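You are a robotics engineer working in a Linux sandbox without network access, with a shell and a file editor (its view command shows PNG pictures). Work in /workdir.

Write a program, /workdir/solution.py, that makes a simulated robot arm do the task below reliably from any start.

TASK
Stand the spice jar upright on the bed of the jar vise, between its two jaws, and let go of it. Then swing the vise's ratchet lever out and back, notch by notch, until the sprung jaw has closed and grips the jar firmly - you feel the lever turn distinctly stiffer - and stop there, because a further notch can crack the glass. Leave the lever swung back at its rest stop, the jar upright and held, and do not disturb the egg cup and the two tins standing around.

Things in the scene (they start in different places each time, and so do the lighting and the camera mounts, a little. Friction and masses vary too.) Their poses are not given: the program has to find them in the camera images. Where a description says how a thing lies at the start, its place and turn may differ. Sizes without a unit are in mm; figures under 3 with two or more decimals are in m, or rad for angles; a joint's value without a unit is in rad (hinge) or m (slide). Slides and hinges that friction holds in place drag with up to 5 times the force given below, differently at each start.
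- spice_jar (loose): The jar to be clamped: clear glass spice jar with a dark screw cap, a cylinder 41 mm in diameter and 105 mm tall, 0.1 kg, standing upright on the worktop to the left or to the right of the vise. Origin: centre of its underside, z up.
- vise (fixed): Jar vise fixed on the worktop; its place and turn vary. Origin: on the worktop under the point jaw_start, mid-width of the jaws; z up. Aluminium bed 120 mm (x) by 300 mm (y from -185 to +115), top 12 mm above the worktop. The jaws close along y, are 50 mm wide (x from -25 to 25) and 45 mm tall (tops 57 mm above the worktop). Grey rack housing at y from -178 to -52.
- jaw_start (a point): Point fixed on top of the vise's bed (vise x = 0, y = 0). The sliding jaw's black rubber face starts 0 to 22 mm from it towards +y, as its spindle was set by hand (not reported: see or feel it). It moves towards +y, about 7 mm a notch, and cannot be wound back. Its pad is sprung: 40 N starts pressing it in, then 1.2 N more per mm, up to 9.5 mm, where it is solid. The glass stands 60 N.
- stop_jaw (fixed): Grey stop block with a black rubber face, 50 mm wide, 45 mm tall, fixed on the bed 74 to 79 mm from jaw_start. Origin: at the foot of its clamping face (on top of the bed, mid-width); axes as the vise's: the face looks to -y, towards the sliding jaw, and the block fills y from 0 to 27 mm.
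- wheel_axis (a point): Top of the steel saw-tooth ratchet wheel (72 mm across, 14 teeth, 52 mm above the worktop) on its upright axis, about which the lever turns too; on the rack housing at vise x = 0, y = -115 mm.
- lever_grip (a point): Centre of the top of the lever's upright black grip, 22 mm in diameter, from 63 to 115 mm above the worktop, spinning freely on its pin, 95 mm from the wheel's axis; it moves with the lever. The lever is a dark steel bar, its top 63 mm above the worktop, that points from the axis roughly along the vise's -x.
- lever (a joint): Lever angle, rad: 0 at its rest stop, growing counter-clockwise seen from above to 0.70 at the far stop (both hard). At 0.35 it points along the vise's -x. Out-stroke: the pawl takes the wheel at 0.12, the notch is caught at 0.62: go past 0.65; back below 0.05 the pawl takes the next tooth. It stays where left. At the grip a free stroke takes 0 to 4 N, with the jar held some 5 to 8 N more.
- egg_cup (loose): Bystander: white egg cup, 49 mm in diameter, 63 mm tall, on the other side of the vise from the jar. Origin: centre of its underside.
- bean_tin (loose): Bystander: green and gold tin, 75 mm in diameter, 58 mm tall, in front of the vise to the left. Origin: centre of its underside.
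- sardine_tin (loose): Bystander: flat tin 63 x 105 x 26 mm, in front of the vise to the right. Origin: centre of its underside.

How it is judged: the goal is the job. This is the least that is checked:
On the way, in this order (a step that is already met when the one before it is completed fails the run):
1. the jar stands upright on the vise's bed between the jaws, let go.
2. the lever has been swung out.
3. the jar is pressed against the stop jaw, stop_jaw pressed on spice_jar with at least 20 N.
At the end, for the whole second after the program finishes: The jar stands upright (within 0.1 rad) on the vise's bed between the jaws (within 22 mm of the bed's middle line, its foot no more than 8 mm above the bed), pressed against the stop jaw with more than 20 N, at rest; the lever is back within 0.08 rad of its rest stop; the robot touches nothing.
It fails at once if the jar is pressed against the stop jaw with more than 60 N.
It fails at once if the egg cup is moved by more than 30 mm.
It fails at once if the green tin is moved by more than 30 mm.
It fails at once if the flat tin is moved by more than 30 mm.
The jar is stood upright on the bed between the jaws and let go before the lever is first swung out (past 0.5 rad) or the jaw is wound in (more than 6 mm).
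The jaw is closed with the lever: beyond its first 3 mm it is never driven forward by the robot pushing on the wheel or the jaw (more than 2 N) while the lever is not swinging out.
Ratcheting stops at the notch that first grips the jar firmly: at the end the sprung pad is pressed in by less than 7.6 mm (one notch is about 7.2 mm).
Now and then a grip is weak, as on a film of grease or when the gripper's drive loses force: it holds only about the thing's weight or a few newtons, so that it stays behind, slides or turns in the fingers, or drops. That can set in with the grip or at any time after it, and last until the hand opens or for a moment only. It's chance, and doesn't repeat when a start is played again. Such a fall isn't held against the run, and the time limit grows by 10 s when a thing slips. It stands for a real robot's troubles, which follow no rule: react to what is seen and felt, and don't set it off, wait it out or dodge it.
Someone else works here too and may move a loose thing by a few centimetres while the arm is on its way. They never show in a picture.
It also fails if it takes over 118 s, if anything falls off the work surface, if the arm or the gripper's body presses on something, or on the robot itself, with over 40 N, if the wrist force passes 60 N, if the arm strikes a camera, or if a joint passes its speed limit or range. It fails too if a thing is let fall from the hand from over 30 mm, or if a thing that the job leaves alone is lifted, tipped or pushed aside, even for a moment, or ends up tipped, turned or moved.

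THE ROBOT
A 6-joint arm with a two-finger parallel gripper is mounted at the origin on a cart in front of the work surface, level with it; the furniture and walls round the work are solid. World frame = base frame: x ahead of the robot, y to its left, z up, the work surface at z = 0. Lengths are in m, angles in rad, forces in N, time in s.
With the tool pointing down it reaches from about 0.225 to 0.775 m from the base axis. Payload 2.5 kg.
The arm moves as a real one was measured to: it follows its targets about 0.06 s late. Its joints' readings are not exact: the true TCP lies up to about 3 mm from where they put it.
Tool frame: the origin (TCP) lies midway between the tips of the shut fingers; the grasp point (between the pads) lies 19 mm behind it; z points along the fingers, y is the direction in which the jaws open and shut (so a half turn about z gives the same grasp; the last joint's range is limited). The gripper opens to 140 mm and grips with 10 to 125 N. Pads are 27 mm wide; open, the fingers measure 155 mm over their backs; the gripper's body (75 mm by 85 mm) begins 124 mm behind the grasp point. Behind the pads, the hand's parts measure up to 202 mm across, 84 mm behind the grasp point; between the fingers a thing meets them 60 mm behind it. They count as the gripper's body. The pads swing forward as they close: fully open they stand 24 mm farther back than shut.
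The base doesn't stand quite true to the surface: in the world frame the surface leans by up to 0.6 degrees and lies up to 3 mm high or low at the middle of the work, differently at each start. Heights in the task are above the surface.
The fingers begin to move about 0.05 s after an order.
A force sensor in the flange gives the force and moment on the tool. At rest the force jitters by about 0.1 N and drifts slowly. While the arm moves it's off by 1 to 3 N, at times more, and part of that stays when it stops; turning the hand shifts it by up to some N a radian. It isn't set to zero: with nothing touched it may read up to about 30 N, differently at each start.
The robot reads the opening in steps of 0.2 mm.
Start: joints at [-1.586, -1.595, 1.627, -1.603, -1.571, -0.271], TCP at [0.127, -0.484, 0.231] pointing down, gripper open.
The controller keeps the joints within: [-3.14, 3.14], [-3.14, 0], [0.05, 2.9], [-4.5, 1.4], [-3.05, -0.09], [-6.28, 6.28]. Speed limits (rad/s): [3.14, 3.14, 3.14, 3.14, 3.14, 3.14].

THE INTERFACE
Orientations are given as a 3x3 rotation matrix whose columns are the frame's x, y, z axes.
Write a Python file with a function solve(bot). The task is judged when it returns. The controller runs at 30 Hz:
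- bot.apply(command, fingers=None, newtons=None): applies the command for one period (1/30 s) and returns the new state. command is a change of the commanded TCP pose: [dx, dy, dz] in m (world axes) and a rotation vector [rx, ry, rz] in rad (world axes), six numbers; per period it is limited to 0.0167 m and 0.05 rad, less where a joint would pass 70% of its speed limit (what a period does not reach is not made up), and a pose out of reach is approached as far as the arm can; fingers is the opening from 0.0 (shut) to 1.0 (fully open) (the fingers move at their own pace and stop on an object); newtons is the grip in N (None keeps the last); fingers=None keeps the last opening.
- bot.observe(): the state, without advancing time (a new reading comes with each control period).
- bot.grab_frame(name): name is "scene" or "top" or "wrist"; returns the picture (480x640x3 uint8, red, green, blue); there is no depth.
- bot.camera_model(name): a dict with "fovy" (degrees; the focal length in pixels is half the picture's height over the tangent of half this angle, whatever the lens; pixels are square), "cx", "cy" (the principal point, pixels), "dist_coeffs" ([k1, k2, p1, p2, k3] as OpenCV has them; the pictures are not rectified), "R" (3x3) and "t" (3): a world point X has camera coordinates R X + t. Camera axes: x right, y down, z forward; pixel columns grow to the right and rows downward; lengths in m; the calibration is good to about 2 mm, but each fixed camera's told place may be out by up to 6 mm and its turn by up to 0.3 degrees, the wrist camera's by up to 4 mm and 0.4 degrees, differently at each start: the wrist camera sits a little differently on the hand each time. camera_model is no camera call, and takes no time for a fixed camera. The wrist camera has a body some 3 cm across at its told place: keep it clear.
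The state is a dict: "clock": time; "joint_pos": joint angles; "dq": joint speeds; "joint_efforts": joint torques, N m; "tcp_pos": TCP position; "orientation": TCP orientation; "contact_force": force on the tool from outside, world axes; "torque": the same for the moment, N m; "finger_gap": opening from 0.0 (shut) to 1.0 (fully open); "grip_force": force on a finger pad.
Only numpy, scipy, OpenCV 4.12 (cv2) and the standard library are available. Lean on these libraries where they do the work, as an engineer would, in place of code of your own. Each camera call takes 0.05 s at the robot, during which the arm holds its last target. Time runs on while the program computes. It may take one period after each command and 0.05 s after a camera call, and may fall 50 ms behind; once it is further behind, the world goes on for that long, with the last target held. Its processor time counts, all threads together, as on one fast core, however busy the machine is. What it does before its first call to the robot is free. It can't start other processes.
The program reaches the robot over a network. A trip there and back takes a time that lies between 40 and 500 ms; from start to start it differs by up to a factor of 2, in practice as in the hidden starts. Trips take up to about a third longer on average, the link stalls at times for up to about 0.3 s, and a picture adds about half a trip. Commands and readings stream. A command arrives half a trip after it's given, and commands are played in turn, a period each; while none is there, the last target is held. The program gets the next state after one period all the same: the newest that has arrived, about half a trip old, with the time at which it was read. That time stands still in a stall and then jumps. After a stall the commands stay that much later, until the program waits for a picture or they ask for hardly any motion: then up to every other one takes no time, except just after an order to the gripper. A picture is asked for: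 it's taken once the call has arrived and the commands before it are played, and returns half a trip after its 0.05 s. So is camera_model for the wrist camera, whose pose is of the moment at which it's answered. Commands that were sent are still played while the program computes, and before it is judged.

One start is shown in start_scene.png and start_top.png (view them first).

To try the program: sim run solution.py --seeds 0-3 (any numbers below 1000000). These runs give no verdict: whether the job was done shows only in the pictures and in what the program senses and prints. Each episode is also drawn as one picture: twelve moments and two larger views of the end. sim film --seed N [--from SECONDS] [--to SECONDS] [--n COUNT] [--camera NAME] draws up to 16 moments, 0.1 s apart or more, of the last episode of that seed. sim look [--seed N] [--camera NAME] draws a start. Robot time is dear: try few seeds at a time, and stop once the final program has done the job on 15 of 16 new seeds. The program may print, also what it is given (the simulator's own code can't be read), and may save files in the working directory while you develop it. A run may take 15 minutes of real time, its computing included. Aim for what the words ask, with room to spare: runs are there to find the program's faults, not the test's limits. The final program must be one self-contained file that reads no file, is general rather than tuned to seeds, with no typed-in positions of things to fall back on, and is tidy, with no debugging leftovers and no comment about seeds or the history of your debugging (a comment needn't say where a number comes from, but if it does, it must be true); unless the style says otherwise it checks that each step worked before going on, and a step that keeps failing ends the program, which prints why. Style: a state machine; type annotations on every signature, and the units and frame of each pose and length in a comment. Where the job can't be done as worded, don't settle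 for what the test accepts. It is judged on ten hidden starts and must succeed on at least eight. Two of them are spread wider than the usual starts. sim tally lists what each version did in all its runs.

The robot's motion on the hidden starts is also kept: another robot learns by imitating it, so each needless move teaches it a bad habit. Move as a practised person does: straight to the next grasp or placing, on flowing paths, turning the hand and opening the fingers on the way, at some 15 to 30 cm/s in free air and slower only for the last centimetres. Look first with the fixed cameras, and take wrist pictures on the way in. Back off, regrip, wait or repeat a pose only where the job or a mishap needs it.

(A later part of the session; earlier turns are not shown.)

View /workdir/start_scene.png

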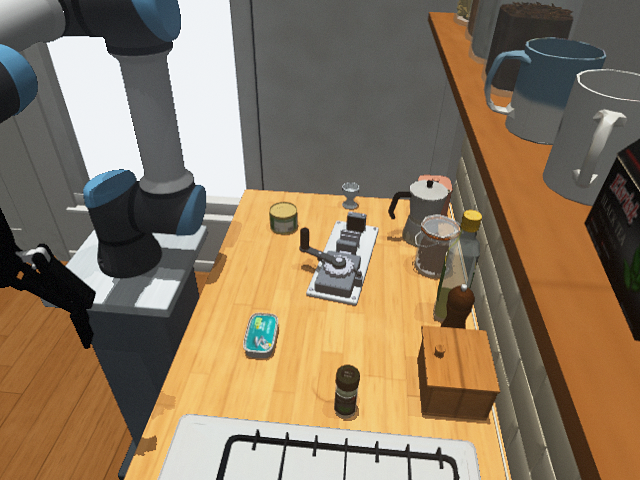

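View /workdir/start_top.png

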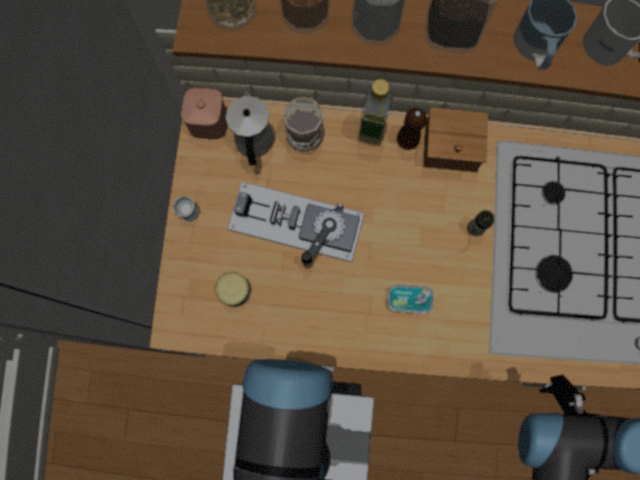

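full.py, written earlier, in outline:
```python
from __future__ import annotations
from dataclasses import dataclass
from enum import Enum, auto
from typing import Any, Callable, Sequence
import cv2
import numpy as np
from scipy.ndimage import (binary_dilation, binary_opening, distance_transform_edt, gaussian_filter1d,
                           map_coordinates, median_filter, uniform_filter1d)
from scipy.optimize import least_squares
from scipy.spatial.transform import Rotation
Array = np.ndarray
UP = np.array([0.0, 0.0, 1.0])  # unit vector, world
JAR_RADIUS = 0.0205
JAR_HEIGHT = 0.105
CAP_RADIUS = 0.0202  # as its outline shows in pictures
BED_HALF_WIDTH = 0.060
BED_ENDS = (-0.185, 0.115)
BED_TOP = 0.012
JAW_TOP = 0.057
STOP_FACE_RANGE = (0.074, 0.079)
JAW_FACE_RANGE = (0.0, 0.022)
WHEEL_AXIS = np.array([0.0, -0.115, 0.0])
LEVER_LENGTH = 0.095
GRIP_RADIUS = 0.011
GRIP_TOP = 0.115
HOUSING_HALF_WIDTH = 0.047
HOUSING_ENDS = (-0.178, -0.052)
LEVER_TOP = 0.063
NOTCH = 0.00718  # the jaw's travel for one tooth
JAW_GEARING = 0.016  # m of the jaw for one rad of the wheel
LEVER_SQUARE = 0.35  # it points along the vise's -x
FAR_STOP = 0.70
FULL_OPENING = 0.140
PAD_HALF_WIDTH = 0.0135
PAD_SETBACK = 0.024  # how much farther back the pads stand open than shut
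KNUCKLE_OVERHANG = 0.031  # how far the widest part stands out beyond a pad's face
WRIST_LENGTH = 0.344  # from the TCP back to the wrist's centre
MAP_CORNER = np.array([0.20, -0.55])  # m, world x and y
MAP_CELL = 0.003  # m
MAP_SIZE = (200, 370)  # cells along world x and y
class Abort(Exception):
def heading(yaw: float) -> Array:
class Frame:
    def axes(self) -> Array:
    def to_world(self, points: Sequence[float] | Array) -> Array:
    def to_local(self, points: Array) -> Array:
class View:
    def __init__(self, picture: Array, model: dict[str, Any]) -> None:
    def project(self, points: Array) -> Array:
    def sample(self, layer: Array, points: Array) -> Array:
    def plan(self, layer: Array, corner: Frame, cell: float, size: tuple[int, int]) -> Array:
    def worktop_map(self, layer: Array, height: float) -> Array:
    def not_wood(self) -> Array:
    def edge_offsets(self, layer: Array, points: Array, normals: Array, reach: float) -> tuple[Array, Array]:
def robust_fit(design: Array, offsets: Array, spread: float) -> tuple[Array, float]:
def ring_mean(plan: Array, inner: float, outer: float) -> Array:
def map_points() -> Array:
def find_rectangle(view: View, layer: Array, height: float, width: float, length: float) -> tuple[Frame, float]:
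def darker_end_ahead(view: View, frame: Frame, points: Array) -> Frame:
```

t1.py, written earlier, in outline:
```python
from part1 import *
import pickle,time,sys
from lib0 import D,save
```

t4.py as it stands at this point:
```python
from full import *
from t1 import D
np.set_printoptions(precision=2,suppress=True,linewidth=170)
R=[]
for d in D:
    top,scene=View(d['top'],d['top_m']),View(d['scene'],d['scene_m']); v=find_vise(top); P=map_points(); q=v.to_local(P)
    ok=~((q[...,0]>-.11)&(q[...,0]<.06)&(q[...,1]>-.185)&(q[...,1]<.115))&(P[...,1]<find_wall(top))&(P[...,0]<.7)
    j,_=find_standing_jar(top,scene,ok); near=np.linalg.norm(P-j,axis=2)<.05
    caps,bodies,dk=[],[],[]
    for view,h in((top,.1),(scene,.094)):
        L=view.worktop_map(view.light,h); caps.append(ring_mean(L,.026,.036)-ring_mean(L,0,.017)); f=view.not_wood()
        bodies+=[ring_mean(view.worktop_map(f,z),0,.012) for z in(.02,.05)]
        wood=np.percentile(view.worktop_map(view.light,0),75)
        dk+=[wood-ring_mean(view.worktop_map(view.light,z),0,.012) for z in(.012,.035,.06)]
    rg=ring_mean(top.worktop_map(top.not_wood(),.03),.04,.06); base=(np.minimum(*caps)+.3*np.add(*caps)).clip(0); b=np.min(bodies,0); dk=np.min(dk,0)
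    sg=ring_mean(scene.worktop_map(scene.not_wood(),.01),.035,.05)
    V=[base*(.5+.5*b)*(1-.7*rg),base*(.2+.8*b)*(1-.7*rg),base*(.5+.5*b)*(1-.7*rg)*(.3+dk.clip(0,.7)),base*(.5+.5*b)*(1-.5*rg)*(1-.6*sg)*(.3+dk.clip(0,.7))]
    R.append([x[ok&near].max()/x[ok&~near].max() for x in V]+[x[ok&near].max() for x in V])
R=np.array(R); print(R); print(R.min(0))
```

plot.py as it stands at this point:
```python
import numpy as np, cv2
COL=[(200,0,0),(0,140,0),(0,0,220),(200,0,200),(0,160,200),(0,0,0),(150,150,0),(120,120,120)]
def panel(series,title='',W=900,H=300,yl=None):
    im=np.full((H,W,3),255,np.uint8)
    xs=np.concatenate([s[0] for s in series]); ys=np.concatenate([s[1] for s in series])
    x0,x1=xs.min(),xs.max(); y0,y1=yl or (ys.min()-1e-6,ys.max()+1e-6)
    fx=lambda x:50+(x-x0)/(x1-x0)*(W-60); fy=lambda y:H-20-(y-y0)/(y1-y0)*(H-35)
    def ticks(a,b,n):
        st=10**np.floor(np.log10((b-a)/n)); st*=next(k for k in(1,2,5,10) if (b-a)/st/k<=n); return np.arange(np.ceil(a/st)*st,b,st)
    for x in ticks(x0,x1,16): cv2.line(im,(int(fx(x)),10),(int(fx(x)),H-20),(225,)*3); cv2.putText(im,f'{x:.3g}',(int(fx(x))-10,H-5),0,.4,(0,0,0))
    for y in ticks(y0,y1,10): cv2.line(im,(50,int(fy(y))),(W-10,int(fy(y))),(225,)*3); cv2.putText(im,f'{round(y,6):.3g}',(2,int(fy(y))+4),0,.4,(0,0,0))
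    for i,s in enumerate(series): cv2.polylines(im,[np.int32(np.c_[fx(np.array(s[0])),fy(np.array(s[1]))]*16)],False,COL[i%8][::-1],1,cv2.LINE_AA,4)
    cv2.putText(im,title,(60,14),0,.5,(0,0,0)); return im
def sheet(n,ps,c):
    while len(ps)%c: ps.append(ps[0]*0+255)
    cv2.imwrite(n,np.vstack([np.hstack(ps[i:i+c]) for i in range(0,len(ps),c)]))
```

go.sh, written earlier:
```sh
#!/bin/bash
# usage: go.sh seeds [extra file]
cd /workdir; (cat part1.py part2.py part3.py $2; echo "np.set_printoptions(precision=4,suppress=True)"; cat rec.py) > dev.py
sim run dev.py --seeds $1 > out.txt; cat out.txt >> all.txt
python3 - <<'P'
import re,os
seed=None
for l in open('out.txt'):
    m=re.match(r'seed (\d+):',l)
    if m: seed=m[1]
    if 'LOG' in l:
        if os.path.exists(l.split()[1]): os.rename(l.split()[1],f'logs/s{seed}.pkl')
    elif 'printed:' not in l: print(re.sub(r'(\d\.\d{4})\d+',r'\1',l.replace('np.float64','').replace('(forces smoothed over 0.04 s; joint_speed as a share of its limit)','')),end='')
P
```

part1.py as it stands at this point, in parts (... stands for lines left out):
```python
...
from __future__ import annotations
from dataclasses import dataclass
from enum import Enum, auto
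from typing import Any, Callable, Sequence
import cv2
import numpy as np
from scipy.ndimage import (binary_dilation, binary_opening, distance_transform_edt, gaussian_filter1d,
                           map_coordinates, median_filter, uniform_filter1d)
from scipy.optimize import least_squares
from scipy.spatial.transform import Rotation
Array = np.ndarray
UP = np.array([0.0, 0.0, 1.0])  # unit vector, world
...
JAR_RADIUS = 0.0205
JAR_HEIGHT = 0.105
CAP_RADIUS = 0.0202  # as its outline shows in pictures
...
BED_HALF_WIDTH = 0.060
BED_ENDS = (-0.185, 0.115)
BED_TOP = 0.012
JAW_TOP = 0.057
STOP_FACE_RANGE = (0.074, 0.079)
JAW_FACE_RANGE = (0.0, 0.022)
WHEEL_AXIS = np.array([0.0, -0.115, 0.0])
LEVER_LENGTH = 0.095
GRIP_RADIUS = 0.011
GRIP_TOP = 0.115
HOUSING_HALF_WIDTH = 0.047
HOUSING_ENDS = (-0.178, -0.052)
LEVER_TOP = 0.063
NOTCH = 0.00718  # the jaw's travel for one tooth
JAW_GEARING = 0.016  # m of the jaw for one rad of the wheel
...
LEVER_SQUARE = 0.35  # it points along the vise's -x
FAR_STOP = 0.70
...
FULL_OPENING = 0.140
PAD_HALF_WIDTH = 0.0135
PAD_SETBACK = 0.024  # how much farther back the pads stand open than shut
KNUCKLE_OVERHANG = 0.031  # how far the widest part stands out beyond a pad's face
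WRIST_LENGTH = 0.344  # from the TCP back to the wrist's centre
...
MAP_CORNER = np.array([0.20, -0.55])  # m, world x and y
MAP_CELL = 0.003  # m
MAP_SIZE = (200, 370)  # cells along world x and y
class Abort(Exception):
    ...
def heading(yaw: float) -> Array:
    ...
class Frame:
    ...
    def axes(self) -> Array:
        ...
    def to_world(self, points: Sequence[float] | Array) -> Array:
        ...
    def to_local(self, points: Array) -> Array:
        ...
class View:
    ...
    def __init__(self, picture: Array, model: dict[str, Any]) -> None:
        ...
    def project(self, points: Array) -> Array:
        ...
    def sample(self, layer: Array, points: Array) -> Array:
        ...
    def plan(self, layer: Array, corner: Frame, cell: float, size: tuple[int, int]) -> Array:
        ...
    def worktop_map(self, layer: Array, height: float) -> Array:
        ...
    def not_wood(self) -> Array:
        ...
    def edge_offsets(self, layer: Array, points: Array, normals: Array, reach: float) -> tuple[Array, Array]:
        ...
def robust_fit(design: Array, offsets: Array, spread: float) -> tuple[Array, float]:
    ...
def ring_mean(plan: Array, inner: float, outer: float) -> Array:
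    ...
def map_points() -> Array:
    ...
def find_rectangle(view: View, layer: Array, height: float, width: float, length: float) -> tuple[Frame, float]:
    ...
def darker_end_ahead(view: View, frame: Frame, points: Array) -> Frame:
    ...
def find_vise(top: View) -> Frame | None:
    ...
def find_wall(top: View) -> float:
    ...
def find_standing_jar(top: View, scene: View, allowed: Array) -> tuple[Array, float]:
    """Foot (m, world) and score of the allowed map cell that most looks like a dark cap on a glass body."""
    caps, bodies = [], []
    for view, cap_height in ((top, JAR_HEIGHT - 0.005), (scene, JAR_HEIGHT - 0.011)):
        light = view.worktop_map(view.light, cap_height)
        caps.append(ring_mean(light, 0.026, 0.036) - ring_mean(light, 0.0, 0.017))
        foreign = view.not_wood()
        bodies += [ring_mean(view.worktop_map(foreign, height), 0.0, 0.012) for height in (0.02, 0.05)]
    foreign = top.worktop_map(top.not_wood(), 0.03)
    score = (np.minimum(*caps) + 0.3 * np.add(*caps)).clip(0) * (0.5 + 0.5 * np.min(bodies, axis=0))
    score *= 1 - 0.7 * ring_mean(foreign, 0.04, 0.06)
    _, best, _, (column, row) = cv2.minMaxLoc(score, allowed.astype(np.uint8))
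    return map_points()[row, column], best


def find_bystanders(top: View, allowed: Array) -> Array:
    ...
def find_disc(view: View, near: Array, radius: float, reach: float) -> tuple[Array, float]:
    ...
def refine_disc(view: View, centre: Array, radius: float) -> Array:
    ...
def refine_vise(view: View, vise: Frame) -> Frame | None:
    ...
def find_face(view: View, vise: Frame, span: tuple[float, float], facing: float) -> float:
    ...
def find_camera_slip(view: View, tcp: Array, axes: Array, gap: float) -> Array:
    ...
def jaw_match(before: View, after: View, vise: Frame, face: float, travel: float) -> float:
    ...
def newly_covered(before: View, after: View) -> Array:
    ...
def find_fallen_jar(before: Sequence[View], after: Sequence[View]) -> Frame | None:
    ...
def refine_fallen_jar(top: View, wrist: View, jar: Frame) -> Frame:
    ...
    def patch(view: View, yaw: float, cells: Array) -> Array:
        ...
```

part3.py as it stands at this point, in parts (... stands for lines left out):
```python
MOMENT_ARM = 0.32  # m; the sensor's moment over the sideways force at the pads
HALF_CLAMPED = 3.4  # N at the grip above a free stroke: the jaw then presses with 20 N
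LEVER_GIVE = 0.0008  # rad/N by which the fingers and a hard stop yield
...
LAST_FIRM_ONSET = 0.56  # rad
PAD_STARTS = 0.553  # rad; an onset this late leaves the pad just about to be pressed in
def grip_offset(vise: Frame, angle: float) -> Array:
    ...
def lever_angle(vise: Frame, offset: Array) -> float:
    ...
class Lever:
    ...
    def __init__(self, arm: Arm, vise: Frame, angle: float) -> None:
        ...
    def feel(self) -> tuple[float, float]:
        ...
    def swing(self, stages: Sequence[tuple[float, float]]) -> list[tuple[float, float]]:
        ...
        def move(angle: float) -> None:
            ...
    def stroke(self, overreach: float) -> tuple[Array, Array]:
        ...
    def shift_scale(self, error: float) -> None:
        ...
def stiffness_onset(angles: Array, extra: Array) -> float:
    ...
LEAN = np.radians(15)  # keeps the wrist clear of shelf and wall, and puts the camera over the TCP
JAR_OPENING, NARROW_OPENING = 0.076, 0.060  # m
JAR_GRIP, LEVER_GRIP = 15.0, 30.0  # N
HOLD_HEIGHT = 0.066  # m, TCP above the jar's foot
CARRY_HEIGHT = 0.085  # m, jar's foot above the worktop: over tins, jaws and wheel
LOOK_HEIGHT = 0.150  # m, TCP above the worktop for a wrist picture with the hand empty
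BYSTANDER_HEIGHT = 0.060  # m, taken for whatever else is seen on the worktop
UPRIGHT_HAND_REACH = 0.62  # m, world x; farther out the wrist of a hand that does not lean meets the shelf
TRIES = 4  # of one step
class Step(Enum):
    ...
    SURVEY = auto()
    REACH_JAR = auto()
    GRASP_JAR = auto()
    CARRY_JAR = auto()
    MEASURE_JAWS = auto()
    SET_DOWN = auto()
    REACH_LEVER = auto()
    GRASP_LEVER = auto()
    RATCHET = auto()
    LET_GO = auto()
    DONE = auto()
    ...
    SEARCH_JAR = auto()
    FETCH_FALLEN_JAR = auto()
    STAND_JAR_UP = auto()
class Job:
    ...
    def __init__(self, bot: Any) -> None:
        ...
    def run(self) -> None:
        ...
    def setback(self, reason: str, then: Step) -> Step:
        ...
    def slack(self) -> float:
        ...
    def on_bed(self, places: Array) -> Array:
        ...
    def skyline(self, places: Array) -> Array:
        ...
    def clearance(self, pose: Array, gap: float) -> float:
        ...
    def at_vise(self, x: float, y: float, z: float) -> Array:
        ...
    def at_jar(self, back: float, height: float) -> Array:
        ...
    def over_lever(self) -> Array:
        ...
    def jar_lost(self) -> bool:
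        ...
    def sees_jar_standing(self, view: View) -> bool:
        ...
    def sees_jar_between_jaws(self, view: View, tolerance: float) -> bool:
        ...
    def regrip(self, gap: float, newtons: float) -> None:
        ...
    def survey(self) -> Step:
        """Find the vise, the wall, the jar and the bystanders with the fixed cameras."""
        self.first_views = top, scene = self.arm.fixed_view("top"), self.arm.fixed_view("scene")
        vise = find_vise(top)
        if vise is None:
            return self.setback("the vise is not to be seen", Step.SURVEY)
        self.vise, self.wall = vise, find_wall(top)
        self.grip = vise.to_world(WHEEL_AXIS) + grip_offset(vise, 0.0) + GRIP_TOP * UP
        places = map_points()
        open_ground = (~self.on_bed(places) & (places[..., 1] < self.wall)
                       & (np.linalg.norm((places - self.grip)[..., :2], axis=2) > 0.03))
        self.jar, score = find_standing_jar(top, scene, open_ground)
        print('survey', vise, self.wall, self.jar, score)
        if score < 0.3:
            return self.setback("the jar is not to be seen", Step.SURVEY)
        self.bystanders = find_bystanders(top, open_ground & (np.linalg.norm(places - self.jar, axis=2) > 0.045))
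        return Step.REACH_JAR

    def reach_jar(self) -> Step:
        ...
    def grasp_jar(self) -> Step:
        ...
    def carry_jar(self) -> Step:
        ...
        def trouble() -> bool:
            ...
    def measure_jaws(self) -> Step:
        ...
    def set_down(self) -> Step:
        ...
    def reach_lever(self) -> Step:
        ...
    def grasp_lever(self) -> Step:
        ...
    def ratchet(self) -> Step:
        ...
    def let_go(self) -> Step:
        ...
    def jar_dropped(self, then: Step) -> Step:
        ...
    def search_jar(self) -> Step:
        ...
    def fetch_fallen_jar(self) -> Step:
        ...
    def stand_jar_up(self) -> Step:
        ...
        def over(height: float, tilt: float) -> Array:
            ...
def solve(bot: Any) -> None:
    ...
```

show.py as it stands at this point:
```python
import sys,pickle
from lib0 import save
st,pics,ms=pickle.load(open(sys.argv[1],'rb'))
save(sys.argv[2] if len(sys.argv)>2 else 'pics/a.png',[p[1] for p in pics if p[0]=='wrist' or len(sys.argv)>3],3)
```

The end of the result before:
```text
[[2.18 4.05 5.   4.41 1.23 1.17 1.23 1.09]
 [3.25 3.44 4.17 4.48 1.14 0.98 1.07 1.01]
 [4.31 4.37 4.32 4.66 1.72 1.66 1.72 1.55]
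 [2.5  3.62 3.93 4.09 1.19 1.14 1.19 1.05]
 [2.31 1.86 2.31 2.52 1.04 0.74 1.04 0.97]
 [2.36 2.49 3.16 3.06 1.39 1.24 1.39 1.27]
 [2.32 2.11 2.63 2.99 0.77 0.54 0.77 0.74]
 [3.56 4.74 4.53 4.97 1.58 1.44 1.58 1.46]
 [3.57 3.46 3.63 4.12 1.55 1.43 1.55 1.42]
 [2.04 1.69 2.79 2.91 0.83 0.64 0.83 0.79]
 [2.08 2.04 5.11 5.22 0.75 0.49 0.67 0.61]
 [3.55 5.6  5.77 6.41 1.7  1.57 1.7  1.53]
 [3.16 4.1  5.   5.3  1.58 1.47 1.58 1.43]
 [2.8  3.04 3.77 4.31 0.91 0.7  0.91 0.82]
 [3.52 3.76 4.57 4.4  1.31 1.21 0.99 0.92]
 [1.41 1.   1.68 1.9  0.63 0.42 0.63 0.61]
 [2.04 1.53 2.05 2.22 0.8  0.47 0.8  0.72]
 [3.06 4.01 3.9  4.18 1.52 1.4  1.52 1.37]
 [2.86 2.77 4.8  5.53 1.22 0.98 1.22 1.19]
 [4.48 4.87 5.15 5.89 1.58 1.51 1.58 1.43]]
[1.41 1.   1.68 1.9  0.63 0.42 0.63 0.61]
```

```bash
cd /workdir; python3 - <<'E'
s=open('part1.py').read()
a=s.index("    caps, bodies = [], []"); b=s.index("    _, best, _, (column, row) = cv2.minMaxLoc(score, allowed")
s=s[:a]+'''    caps, colourless, dark, crowded = [], [], [], []
    for view, cap_height in ((top, JAR_HEIGHT - 0.005), (scene, JAR_HEIGHT - 0.011)):  # m, where the cap shows best
        light = view.worktop_map(view.light, cap_height)
        caps.append(ring_mean(light, 0.026, 0.036) - ring_mean(light, 0.0, 0.017))
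        foreign, wood_light = view.not_wood(), np.percentile(light, 75)
        for height in (0.015, 0.035, 0.055):  # m, up the body
            colourless.append(ring_mean(view.worktop_map(foreign, height), 0.0, 0.012))
            dark.append(wood_light - ring_mean(view.worktop_map(view.light, height), 0.0, 0.012))
        crowded.append(ring_mean(view.worktop_map(foreign, 0.015), 0.038, 0.055))
    score = ((np.minimum(*caps) + 0.3 * np.add(*caps)).clip(0) * (0.5 + 0.5 * np.min(colourless, axis=0))
             * (0.3 + np.min(dark, axis=0).clip(0, 0.7)) * np.prod(1 - 0.55 * np.array(crowded), axis=0))
'''+s[b:]
open('part1.py','w').write(s)
s=open('part3.py').read()
s=s.replace("if score < 0.3:","if score < 0.2:")
open('part3.py','w').write(s)
E
cat part1.py part2.py part3.py > full.py; cat > t4.py <<'E'
from full import *
from t1 import D
for d in D:
    top,scene=View(d['top'],d['top_m']),View(d['scene'],d['scene_m']); v=find_vise(top); P=map_points(); q=v.to_local(P)
    ok=~((q[...,0]>-.06)&(q[...,0]<.06)&(q[...,1]>-.185)&(q[...,1]<.115))&(P[...,1]<find_wall(top))&(np.hypot(q[...,0]+.089,q[...,1]+.082)>.03)
    j,s=find_standing_jar(top,scene,ok); j2,s2=find_standing_jar(top,scene,ok&(np.linalg.norm(P-j,axis=2)>.05)); print(j,round(s,2),j2,round(s2,2))
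E
python3 t4.py; (cat inj.py; echo "MODES=lambda j: ('topple',-.04,-.03,1.2,.6) if j.jar[1]<-.3 else ('drop',78)") > inj2.py; ./go.sh 6-7 inj2.py;  ./go.sh 8-13
```

```text
[0.452 0.311 0.   ] 1.04 [ 0.749 -0.082  0.   ] 0.3
[ 0.632 -0.238  0.   ] 0.99 [0.701 0.161 0.   ] 0.22
[ 0.605 -0.259  0.   ] 1.5 [0.701 0.167 0.   ] 0.35
[0.407 0.302 0.   ] 0.98 [0.707 0.134 0.   ] 0.33
[ 0.596 -0.214  0.   ] 0.99 [0.698 0.137 0.   ] 0.38
[0.545 0.278 0.   ] 1.3 [ 0.2   -0.025  0.   ] 0.38
[ 0.509 -0.31   0.   ] 0.74 [0.707 0.14  0.   ] 0.34
[0.437 0.143 0.   ] 1.45 [0.704 0.143 0.   ] 0.36
[0.467 0.299 0.   ] 1.4 [0.695 0.176 0.   ] 0.34
[0.488 0.221 0.   ] 0.77 [0.707 0.134 0.   ] 0.3
[0.494 0.182 0.   ] 0.59 [ 0.761 -0.19   0.   ] 0.16
[ 0.404 -0.196  0.   ] 1.56 [ 0.752 -0.187  0.   ] 0.26
[ 0.548 -0.247  0.   ] 1.4 [0.707 0.143 0.   ] 0.38
[ 0.56  -0.265  0.   ] 0.81 [0.713 0.143 0.   ] 0.23
[ 0.626 -0.247  0.   ] 0.87 [ 0.2   -0.025  0.   ] 0.19
[ 0.437 -0.361  0.   ] 0.65 [0.2   0.089 0.   ] 0.33
[ 0.587 -0.307  0.   ] 0.71 [0.698 0.14  0.   ] 0.33
[ 0.467 -0.256  0.   ] 1.39 [0.704 0.134 0.   ] 0.38
[ 0.524 -0.316  0.   ] 1.1 [0.71  0.143 0.   ] 0.29
[ 0.545 -0.256  0.   ] 1.44 [ 0.758 -0.181  0.   ] 0.24
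seed 6: stopped at 8.47 s: the program stopped with an error, or used up its computing time (8.47 s, 0.1 s of it while the program computed)
  peaks : {'wrist_N': 2.88, 'joint_speed': 0.53}
    Traceback (most recent call last):
      File "/workdir/dev.py", line 1128, in solve
        try: _solve(r)
             ~~~~~~^^^
      File "/workdir/dev.py", line 1088, in solve
        Job(bot).run()
        ~~~~~~~~~~~~^^
      File "/workdir/dev.py", line 712, in run
        self.step = actions[self.step]()
                    ~~~~~~~~~~~~~~~~~~^^
      File "/workdir/dev.py", line 1101, in _cj
        return self.jar_dropped()
               ~~~~~~~~~~~~~~~~^^
    TypeError: Job.jar_dropped() missing 1 required positional argument: 'then'
    survey Frame(origin=array([ 0.5473, -0.0105,  0.    ]), yaw=(-0.0523)) 0.359 [ 0.506 -0.31   0.   ] 0.7428
    slip [-0.0014  0.001   0.    ]
    see [ 0.5114 -0.3117  0.1098] 0.7736
    INJECT ('topple', -0.04, -0.03, 1.2, 0.6)
seed 7: ran (22.1 s, 0.11 s of it while the program computed)
  peaks : {'wrist_N': 16.28, 'joint_speed': 0.3}
    survey Frame(origin=array([ 0.5504, -0.0134,  0.    ]), yaw=(-0.1047)) 0.362 [0.437 0.143 0.   ] 1.4008
    slip [-0.001 -0.001  0.   ]
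    see [0.4384 0.1521 0.1069] 0.8015
    INJECT ('drop', 78)
    held [ 0.0004  0.0003 -0.0658] 0.4783 Frame(origin=array([ 0.5471, -0.014 , -0.0015]), yaw=(-0.1153)) 0.0788 0.0088
    down True 0.0773 0.0763
    between -0.0001 -0.0060 0.5376
    grip 0.6934 0.0978
    a0 0.0594
    stroke 1 onset 0.708 reach 0.711 end extra [0.1 0.2 8.3] gap 0.0203 33
    scale -0.0064 True 3.3770
    stroke 2 onset inf reach 0.703 end extra [-0.1 -0.1  3.1] gap 0.0203 33
    stroke 3 onset inf reach 0.703 end extra [-0.   2.5  3.1] gap 0.0203 33
    stroke 4 onset 0.545 reach 0.698 end extra [7.2 6.6 3.9] gap 0.0203 33
    final 4.0644 0.8112 -0.0045 -0.0010
    between 0.0009 0.0021 0.5452
    Done: the jar is clamped and the lever is back at rest.
seed 6 drawn, picture: /workdir/pics/film_46_6.png
seed 7 drawn, picture: /workdir/pics/film_46_7.png
2 run
seed 8: ran (24.11 s, 0.13 s of it while the program computed)
  peaks : {'wrist_N': 30.45, 'joint_speed': 0.28}; upsets: ['spice_jar was moved 16 mm at 4.0 s']
    survey Frame(origin=array([ 0.532, -0.088,  0.   ]), yaw=(0.0)) 0.359 [0.488 0.221 0.   ] 0.7595
    slip [-0.0016 -0.0013  0.    ]
    see [0.4939 0.2468 0.1052] 0.7795
    held [-0.0005 -0.0001 -0.0756] 0.5175 Frame(origin=array([ 0.5335, -0.0888, -0.0044]), yaw=(-0.0228)) 0.0775 8.9787e-05
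    down True 0.0847 0.0832
    between 0.0009 -0.0069 0.5400
    grip 0.7364 0.0958
    a0 0.0367
    stroke 1 onset 0.687 reach 0.7 end extra [10.7 19.6 22. ] gap 0.0203 33
    scale 0.0151 True 3.2782
    stroke 2 onset 0.699 reach 0.703 end extra [-0.4  6.7  7.8] gap 0.0203 33
    stroke 3 onset 0.673 reach 0.703 end extra [-0.1  6.6  7.7] gap 0.0203 33
    stroke 4 onset 0.698 reach 0.702 end extra [-0.3  5.6  7.8] gap 0.0203 33
    stroke 5 onset 0.519 reach 0.702 end extra [6.7 6.9 7.8] gap 0.0203 33
    final 5.1545 0.8856 -0.3322 -0.0107
    between 0.0017 0.0040 0.5512
    Done: the jar is clamped and the lever is back at rest.
seed 9: ran (23.72 s, 0.12 s of it while the program computed)
  peaks : {'wrist_N': 33.56, 'joint_speed': 0.31}; upsets: ['spice_jar was moved 22 mm at 3.9 s']
    survey Frame(origin=array([0.522 , 0.0196, 0.    ]), yaw=(0.1570)) 0.362 [0.467 0.299 0.   ] 1.4033
    slip [-0.0003  0.0017  0.    ]
    see [0.4458 0.2963 0.0985] 0.7403
    held [-0.0023 -0.0003 -0.0702] 0.4629 Frame(origin=array([ 0.5145,  0.0173, -0.0027]), yaw=(0.1421)) 0.0775 0.0027
    down True 0.0783 0.0795
    between -0.0001 -0.0079 0.4859
    grip 0.6990 0.0963
    a0 0.0347
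    stroke 1 onset 0.683 reach 0.701 end extra [18.2 22.9 23.3] gap 0.0203 33
    scale 0.0144 True 2.7756
    stroke 2 onset 0.7 reach 0.703 end extra [-0.4  8.3  9.1] gap 0.0203 33
    stroke 3 onset 0.698 reach 0.703 end extra [-0.4  8.3  9.1] gap 0.0203 33
    stroke 4 onset 0.699 reach 0.703 end extra [-0.3  7.4  9.4] gap 0.0203 33
    stroke 5 onset 0.422 reach 0.702 end extra [6.1 7.  9.7] gap 0.0203 33
    final 4.9966 0.7571 -0.3191 -0.0136
    between 0.0014 0.0028 0.5030
    Done: the jar is clamped and the lever is back at rest.
seed 10: ran (19.1 s, 0.12 s of it while the program computed)
  peaks : {'wrist_N': 22.7, 'joint_speed': 0.28}
    survey Frame(origin=array([ 0.5181, -0.0596,  0.    ]), yaw=(-0.1570)) 0.362 [0.494 0.182 0.   ] 0.5948
    slip [-0.0018 -0.0028  0.    ]
    see [0.4956 0.1895 0.1034] 0.7866
    held [ 0.     -0.0002 -0.0695] 0.5163 Frame(origin=array([ 0.518 , -0.0619, -0.0062]), yaw=(-0.1496)) 0.0751 0.0194
    down True 0.0771 0.0753
    between 0.0008 -0.0058 0.5375
    grip 0.7367 0.0967
    a0 0.0330
    stroke 1 onset 0.702 reach 0.711 end extra [ 0.  11.1 12.6] gap 0.0205 33
    scale -0.0011 True 2.8566
    stroke 2 onset 0.545 reach 0.702 end extra [6.2 6.2 5.2] gap 0.0205 33
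    final 2.0606 0.9126 0.0226 -0.0031
    between 0.0014 0.0033 0.5458
    Done: the jar is clamped and the lever is back at rest.
seed 11: ran (22.17 s, 0.12 s of it while the program computed)
  peaks : {'wrist_N': 22.45, 'joint_speed': 0.27}
    survey Frame(origin=array([0.5198, 0.0979, 0.    ]), yaw=(-0.2094)) 0.356 [ 0.404 -0.196  0.   ] 1.5679
    slip [-0.003   0.0014  0.    ]
    see [ 0.4135 -0.1954  0.0981] 0.7628
    held [-0.0009  0.0002 -0.0747] 0.5220 Frame(origin=array([ 0.5282,  0.0994, -0.0082]), yaw=(-0.2064)) 0.079 0.0123
    down True 0.0778 0.0785
    between -0.0007 -0.0081 0.5484
    grip 0.7703 0.0963
    a0 0.0803
    stroke 1 onset 0.707 reach 0.713 end extra [-0.5  7.7  7.8] gap 0.0205 34
    scale -0.0067 True 3.3618
    stroke 2 onset inf reach 0.705 end extra [-0.2  0.9  2.9] gap 0.0205 33
    stroke 3 onset inf reach 0.705 end extra [-0.3 -0.3  2.9] gap 0.0205 33
    stroke 4 onset 0.351 reach 0.698 end extra [6.9 6.6 4. ] gap 0.0205 33
    final 4.0296 0.7632 0.0898 0.0079
    between 0.0005 0.0002 0.5588
    Done: the jar is clamped and the lever is back at rest.
seed 12: ran (19.53 s, 0.12 s of it while the program computed)
  peaks : {'wrist_N': 21.92, 'joint_speed': 0.27}
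    survey Frame(origin=array([0.5221, 0.0167, 0.    ]), yaw=(-0.1570)) 0.362 [ 0.548 -0.247  0.   ] 1.3614
    slip [ 0.0002 -0.0004  0.    ]
    see [ 0.5498 -0.2487  0.1093] 0.7829
    held [ 0.0003  0.     -0.064 ] 0.5090 Frame(origin=array([0.5225, 0.0146, 0.0006]), yaw=(-0.1394)) 0.0757 0.0177
    down True 0.0763 0.0766
    between 3.0860e-18 -0.0070 0.5564
    grip 0.7253 0.0963
    a0 0.0653
    stroke 1 onset 0.719 reach 0.72 end extra [-0.3 -0.7  4.7] gap 0.0203 34
    scale -0.0161 True 3.6917
    stroke 2 onset inf reach 0.705 end extra [1.5 1.7 2.1] gap 0.0203 33
    stroke 3 onset 0.263 reach 0.701 end extra [7.1 7.9 5.9] gap 0.0203 33
    final 3.0206 0.7598 0.0571 0.0077
    between 0.0010 0.0002 0.5516
    Done: the jar is clamped and the lever is back at rest.
seed 13: ran (19.33 s, 0.11 s of it while the program computed)
  peaks : {'wrist_N': 18.79, 'joint_speed': 0.25}; upsets: ['spice_jar was moved 32 mm at 2.2 s']
    survey Frame(origin=array([ 0.5464, -0.0129,  0.    ]), yaw=(-0.1047)) 0.362 [ 0.56  -0.265  0.   ] 0.8242
    slip [-0.0005  0.0024  0.    ]
    see [ 0.5489 -0.2913  0.1086] 0.7419
    held [-0.0012  0.0005 -0.0686] 0.4960 Frame(origin=array([ 0.5423, -0.0108, -0.001 ]), yaw=(-0.1030)) 0.079 0.0211
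    down True 0.0788 0.0795
    between 0.0002 -0.0089 0.5517
    grip 0.6858 0.0953
    a0 0.0704
    stroke 1 onset 0.713 reach 0.715 end extra [-0.3  2.   7.9] gap 0.0203 33
    scale -0.0103 True 3.9009
    stroke 2 onset inf reach 0.705 end extra [ 0.1 -0.2  2.7] gap 0.0203 33
    stroke 3 onset 0.307 reach 0.699 end extra [7.1 7.  6. ] gap 0.0203 33
    final 2.8883 0.8029 0.1678 0.0106
    between 0.0012 0.0001 0.5610
    Done: the jar is clamped and the lever is back at rest.
seed 8 drawn, picture: /workdir/pics/film_52_8.png
seed 9 drawn, picture: /workdir/pics/film_52_9.png
seed 10 drawn, picture: /workdir/pics/film_52_10.png
seed 11 drawn, picture: /workdir/pics/film_52_11.png
seed 12 drawn, picture: /workdir/pics/film_52_12.png
seed 13 drawn, picture: /workdir/pics/film_52_13.png
6 run
```

```bash
cd /workdir; cat > ev.py <<'E'
from full import *
from t1 import wview,save
import pickle,sys
from scipy.signal import find_peaks
def evaluate(seed):
    st,pics,ms=pickle.load(open(f'logs/s{seed}.pkl','rb')); M={m[0]:m[1] for m in ms}
    v=refine_vise(wview(pics,ms,-3)[0],find_vise(View(pics[0][1],M['top']))); sf=find_face(wview(pics,ms,-3)[0],v,STOP_FACE_RANGE,-1)
    w,s=wview(pics,ms,-1); ys=np.arange(sf-.068,sf-.036,.0001)
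    P=np.array([[[x,y,.057] for y in ys] for x in np.r_[np.linspace(-.022,-.017,5),np.linspace(-.005,.005,9),np.linspace(.017,.022,5)]]); pr=w.sample(w.rgb[...,1],v.to_world(P)).mean(0)
    pk,pp=find_peaks(pr,prominence=4,width=1); c=(pp['left_ips']+pp['right_ips'])/2*.1; o=np.sort(c[np.argsort(-pp['prominences'])[:2]])
    im=np.uint8(w.plan(w.rgb,Frame(v.to_world([-.04,-.03,.057]),v.yaw),.0004,(200,400))).transpose(1,0,2)[::-1,::-1].copy()
    cv2.putText(im,f'{seed}: {16.6-np.ptp(o):.1f} mm',(200,20),0,.6,(255,0,0),2)
    return 16.6-np.ptp(o),im
ims=[]
for seed in sys.argv[1:]:
    c,im=evaluate(seed); print(seed,round(c,2)); ims.append(im)
save('pics/a.png',ims,4)
E
python3 ev.py 1 2 3 4 7 8 9 10 11 12 13; python3 -c "
import pickle,numpy as np
for o in (.128,.24,.446,.285,.545,.519,.422,.545,.351,.263,.307): print(round((.553-o)*16,2),end=' ')
print()
for seed,t,j in((2,2.8,(.605,-.259)),(3,3.6,(.407,.302)),(8,4.,(.488,.221)),(9,3.9,(.467,.299)),(13,2.2,(.56,-.265))):
    st,pics,ms=pickle.load(open(f'logs/s{seed}.pkl','rb')); T=np.array([s[3]['clock'] for s in st]); P=np.array([s[3]['tcp_pos'] for s in st]); p=np.array([np.interp(t,T,P[:,i]) for i in range(3)])
    print(seed,np.linalg.norm(p-[*j,0]).round(3),np.linalg.norm(p[:2]-j).round(3),'picture at',pics[2][2]['clock'])
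"
```

View /workdir/pics/a.png

```text
1 7.15
2 5.54
3 2.02
4 4.7
7 0.51
8 0.88
9 2.35
10 0.79
11 3.6
12 5.0
13 4.22
6.8 5.01 1.71 4.29 0.13 0.54 2.1 0.13 3.23 4.64 3.94 
2 0.185 0.094 picture at 3.2333
3 0.271 0.214 picture at 4.4333
8 0.184 0.095 picture at 4.4333
9 0.179 0.09 picture at 4.2917
13 0.264 0.194 picture at 2.9583
```

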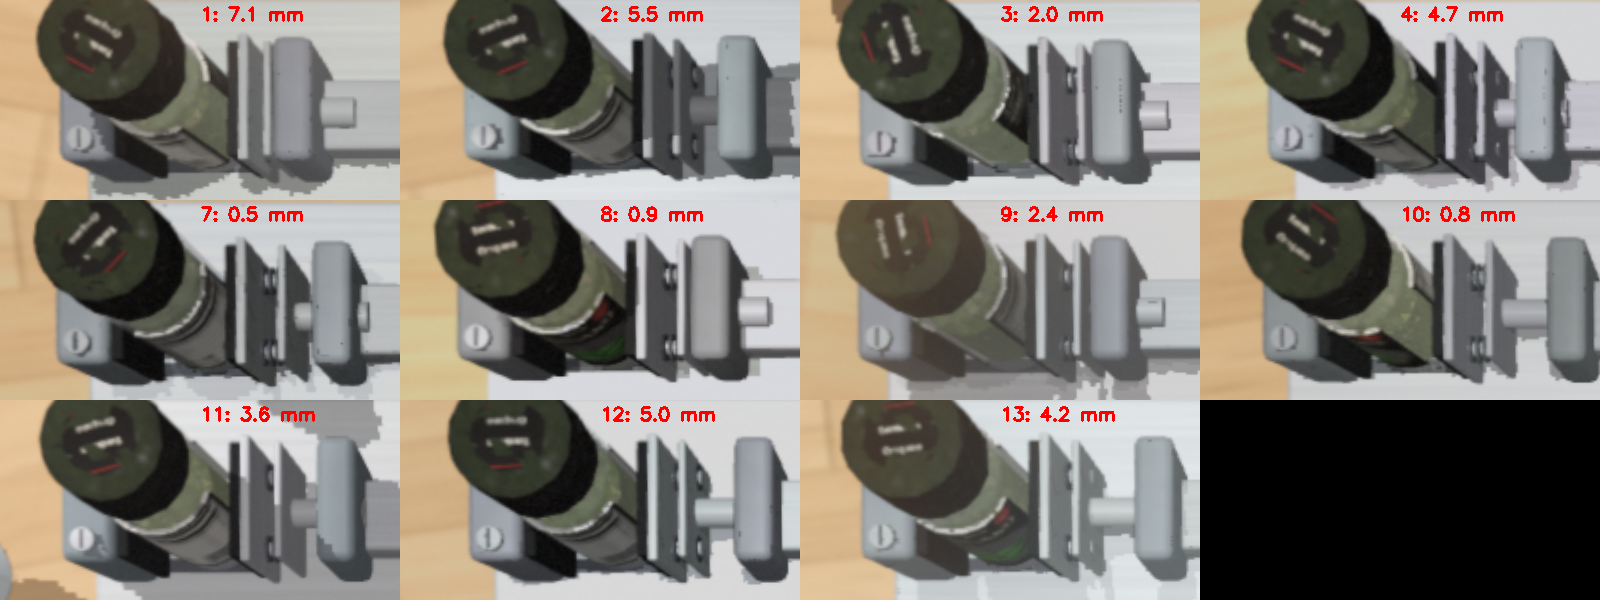

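```bash
cd /workdir; cat > ev0.py <<'E'
exec(open('ev.py').read().replace("sf=find_face(wview(pics,ms,-3)[0],v,STOP_FACE_RANGE,-1)","sf=.041+find_face(wview(pics,ms,-3)[0],v,JAW_FACE_RANGE,1)").replace("w,s=wview(pics,ms,-1)","w,s=wview(pics,ms,-2)"))
E
python3 ev0.py 1 2 3 4 7 8 9 10 11 12 13 | xargs; python3 - <<'E'
import pickle
from plot import *
from full import *
from t1 import wview
ps=[]
for seed in (1,2,4,8,10,12):
    st,pics,ms=pickle.load(open(f'logs/s{seed}.pkl','rb')); M={m[0]:m[1] for m in ms}
    v=refine_vise(wview(pics,ms,-3)[0],find_vise(View(pics[0][1],M['top']))); i0=[i for i,s in enumerate(st) if s[2]==30][0]
    S=[s[3] for s in st[i0+15:-25]]; g=lambda k:np.array([s[k] for s in S]); p=g('tcp_pos')
    c=least_squares(lambda c:np.linalg.norm(p[:,:2]-c,axis=1)-.095,v.to_world(WHEEL_AXIS)[:2]).x; o=np.c_[p[:,:2]-c,0*p[:,0]]
    a=np.array([lever_angle(v,x) for x in o]); a+=.703-a[len(a)//2:].max(); r=-(g('torque')*o).sum(1)/.095/.32
    ps.append(panel([(a,r)],str(seed),yl=(-8,18)))
sheet('pics/a.png',ps,2)
E
```

View /workdir/pics/a.png

```text
1 0.86 2 0.97 3 0.78 4 2.33 7 0.75 8 0.74 9 2.65 10 1.73 11 0.85 12 0.75 13 0.94
```

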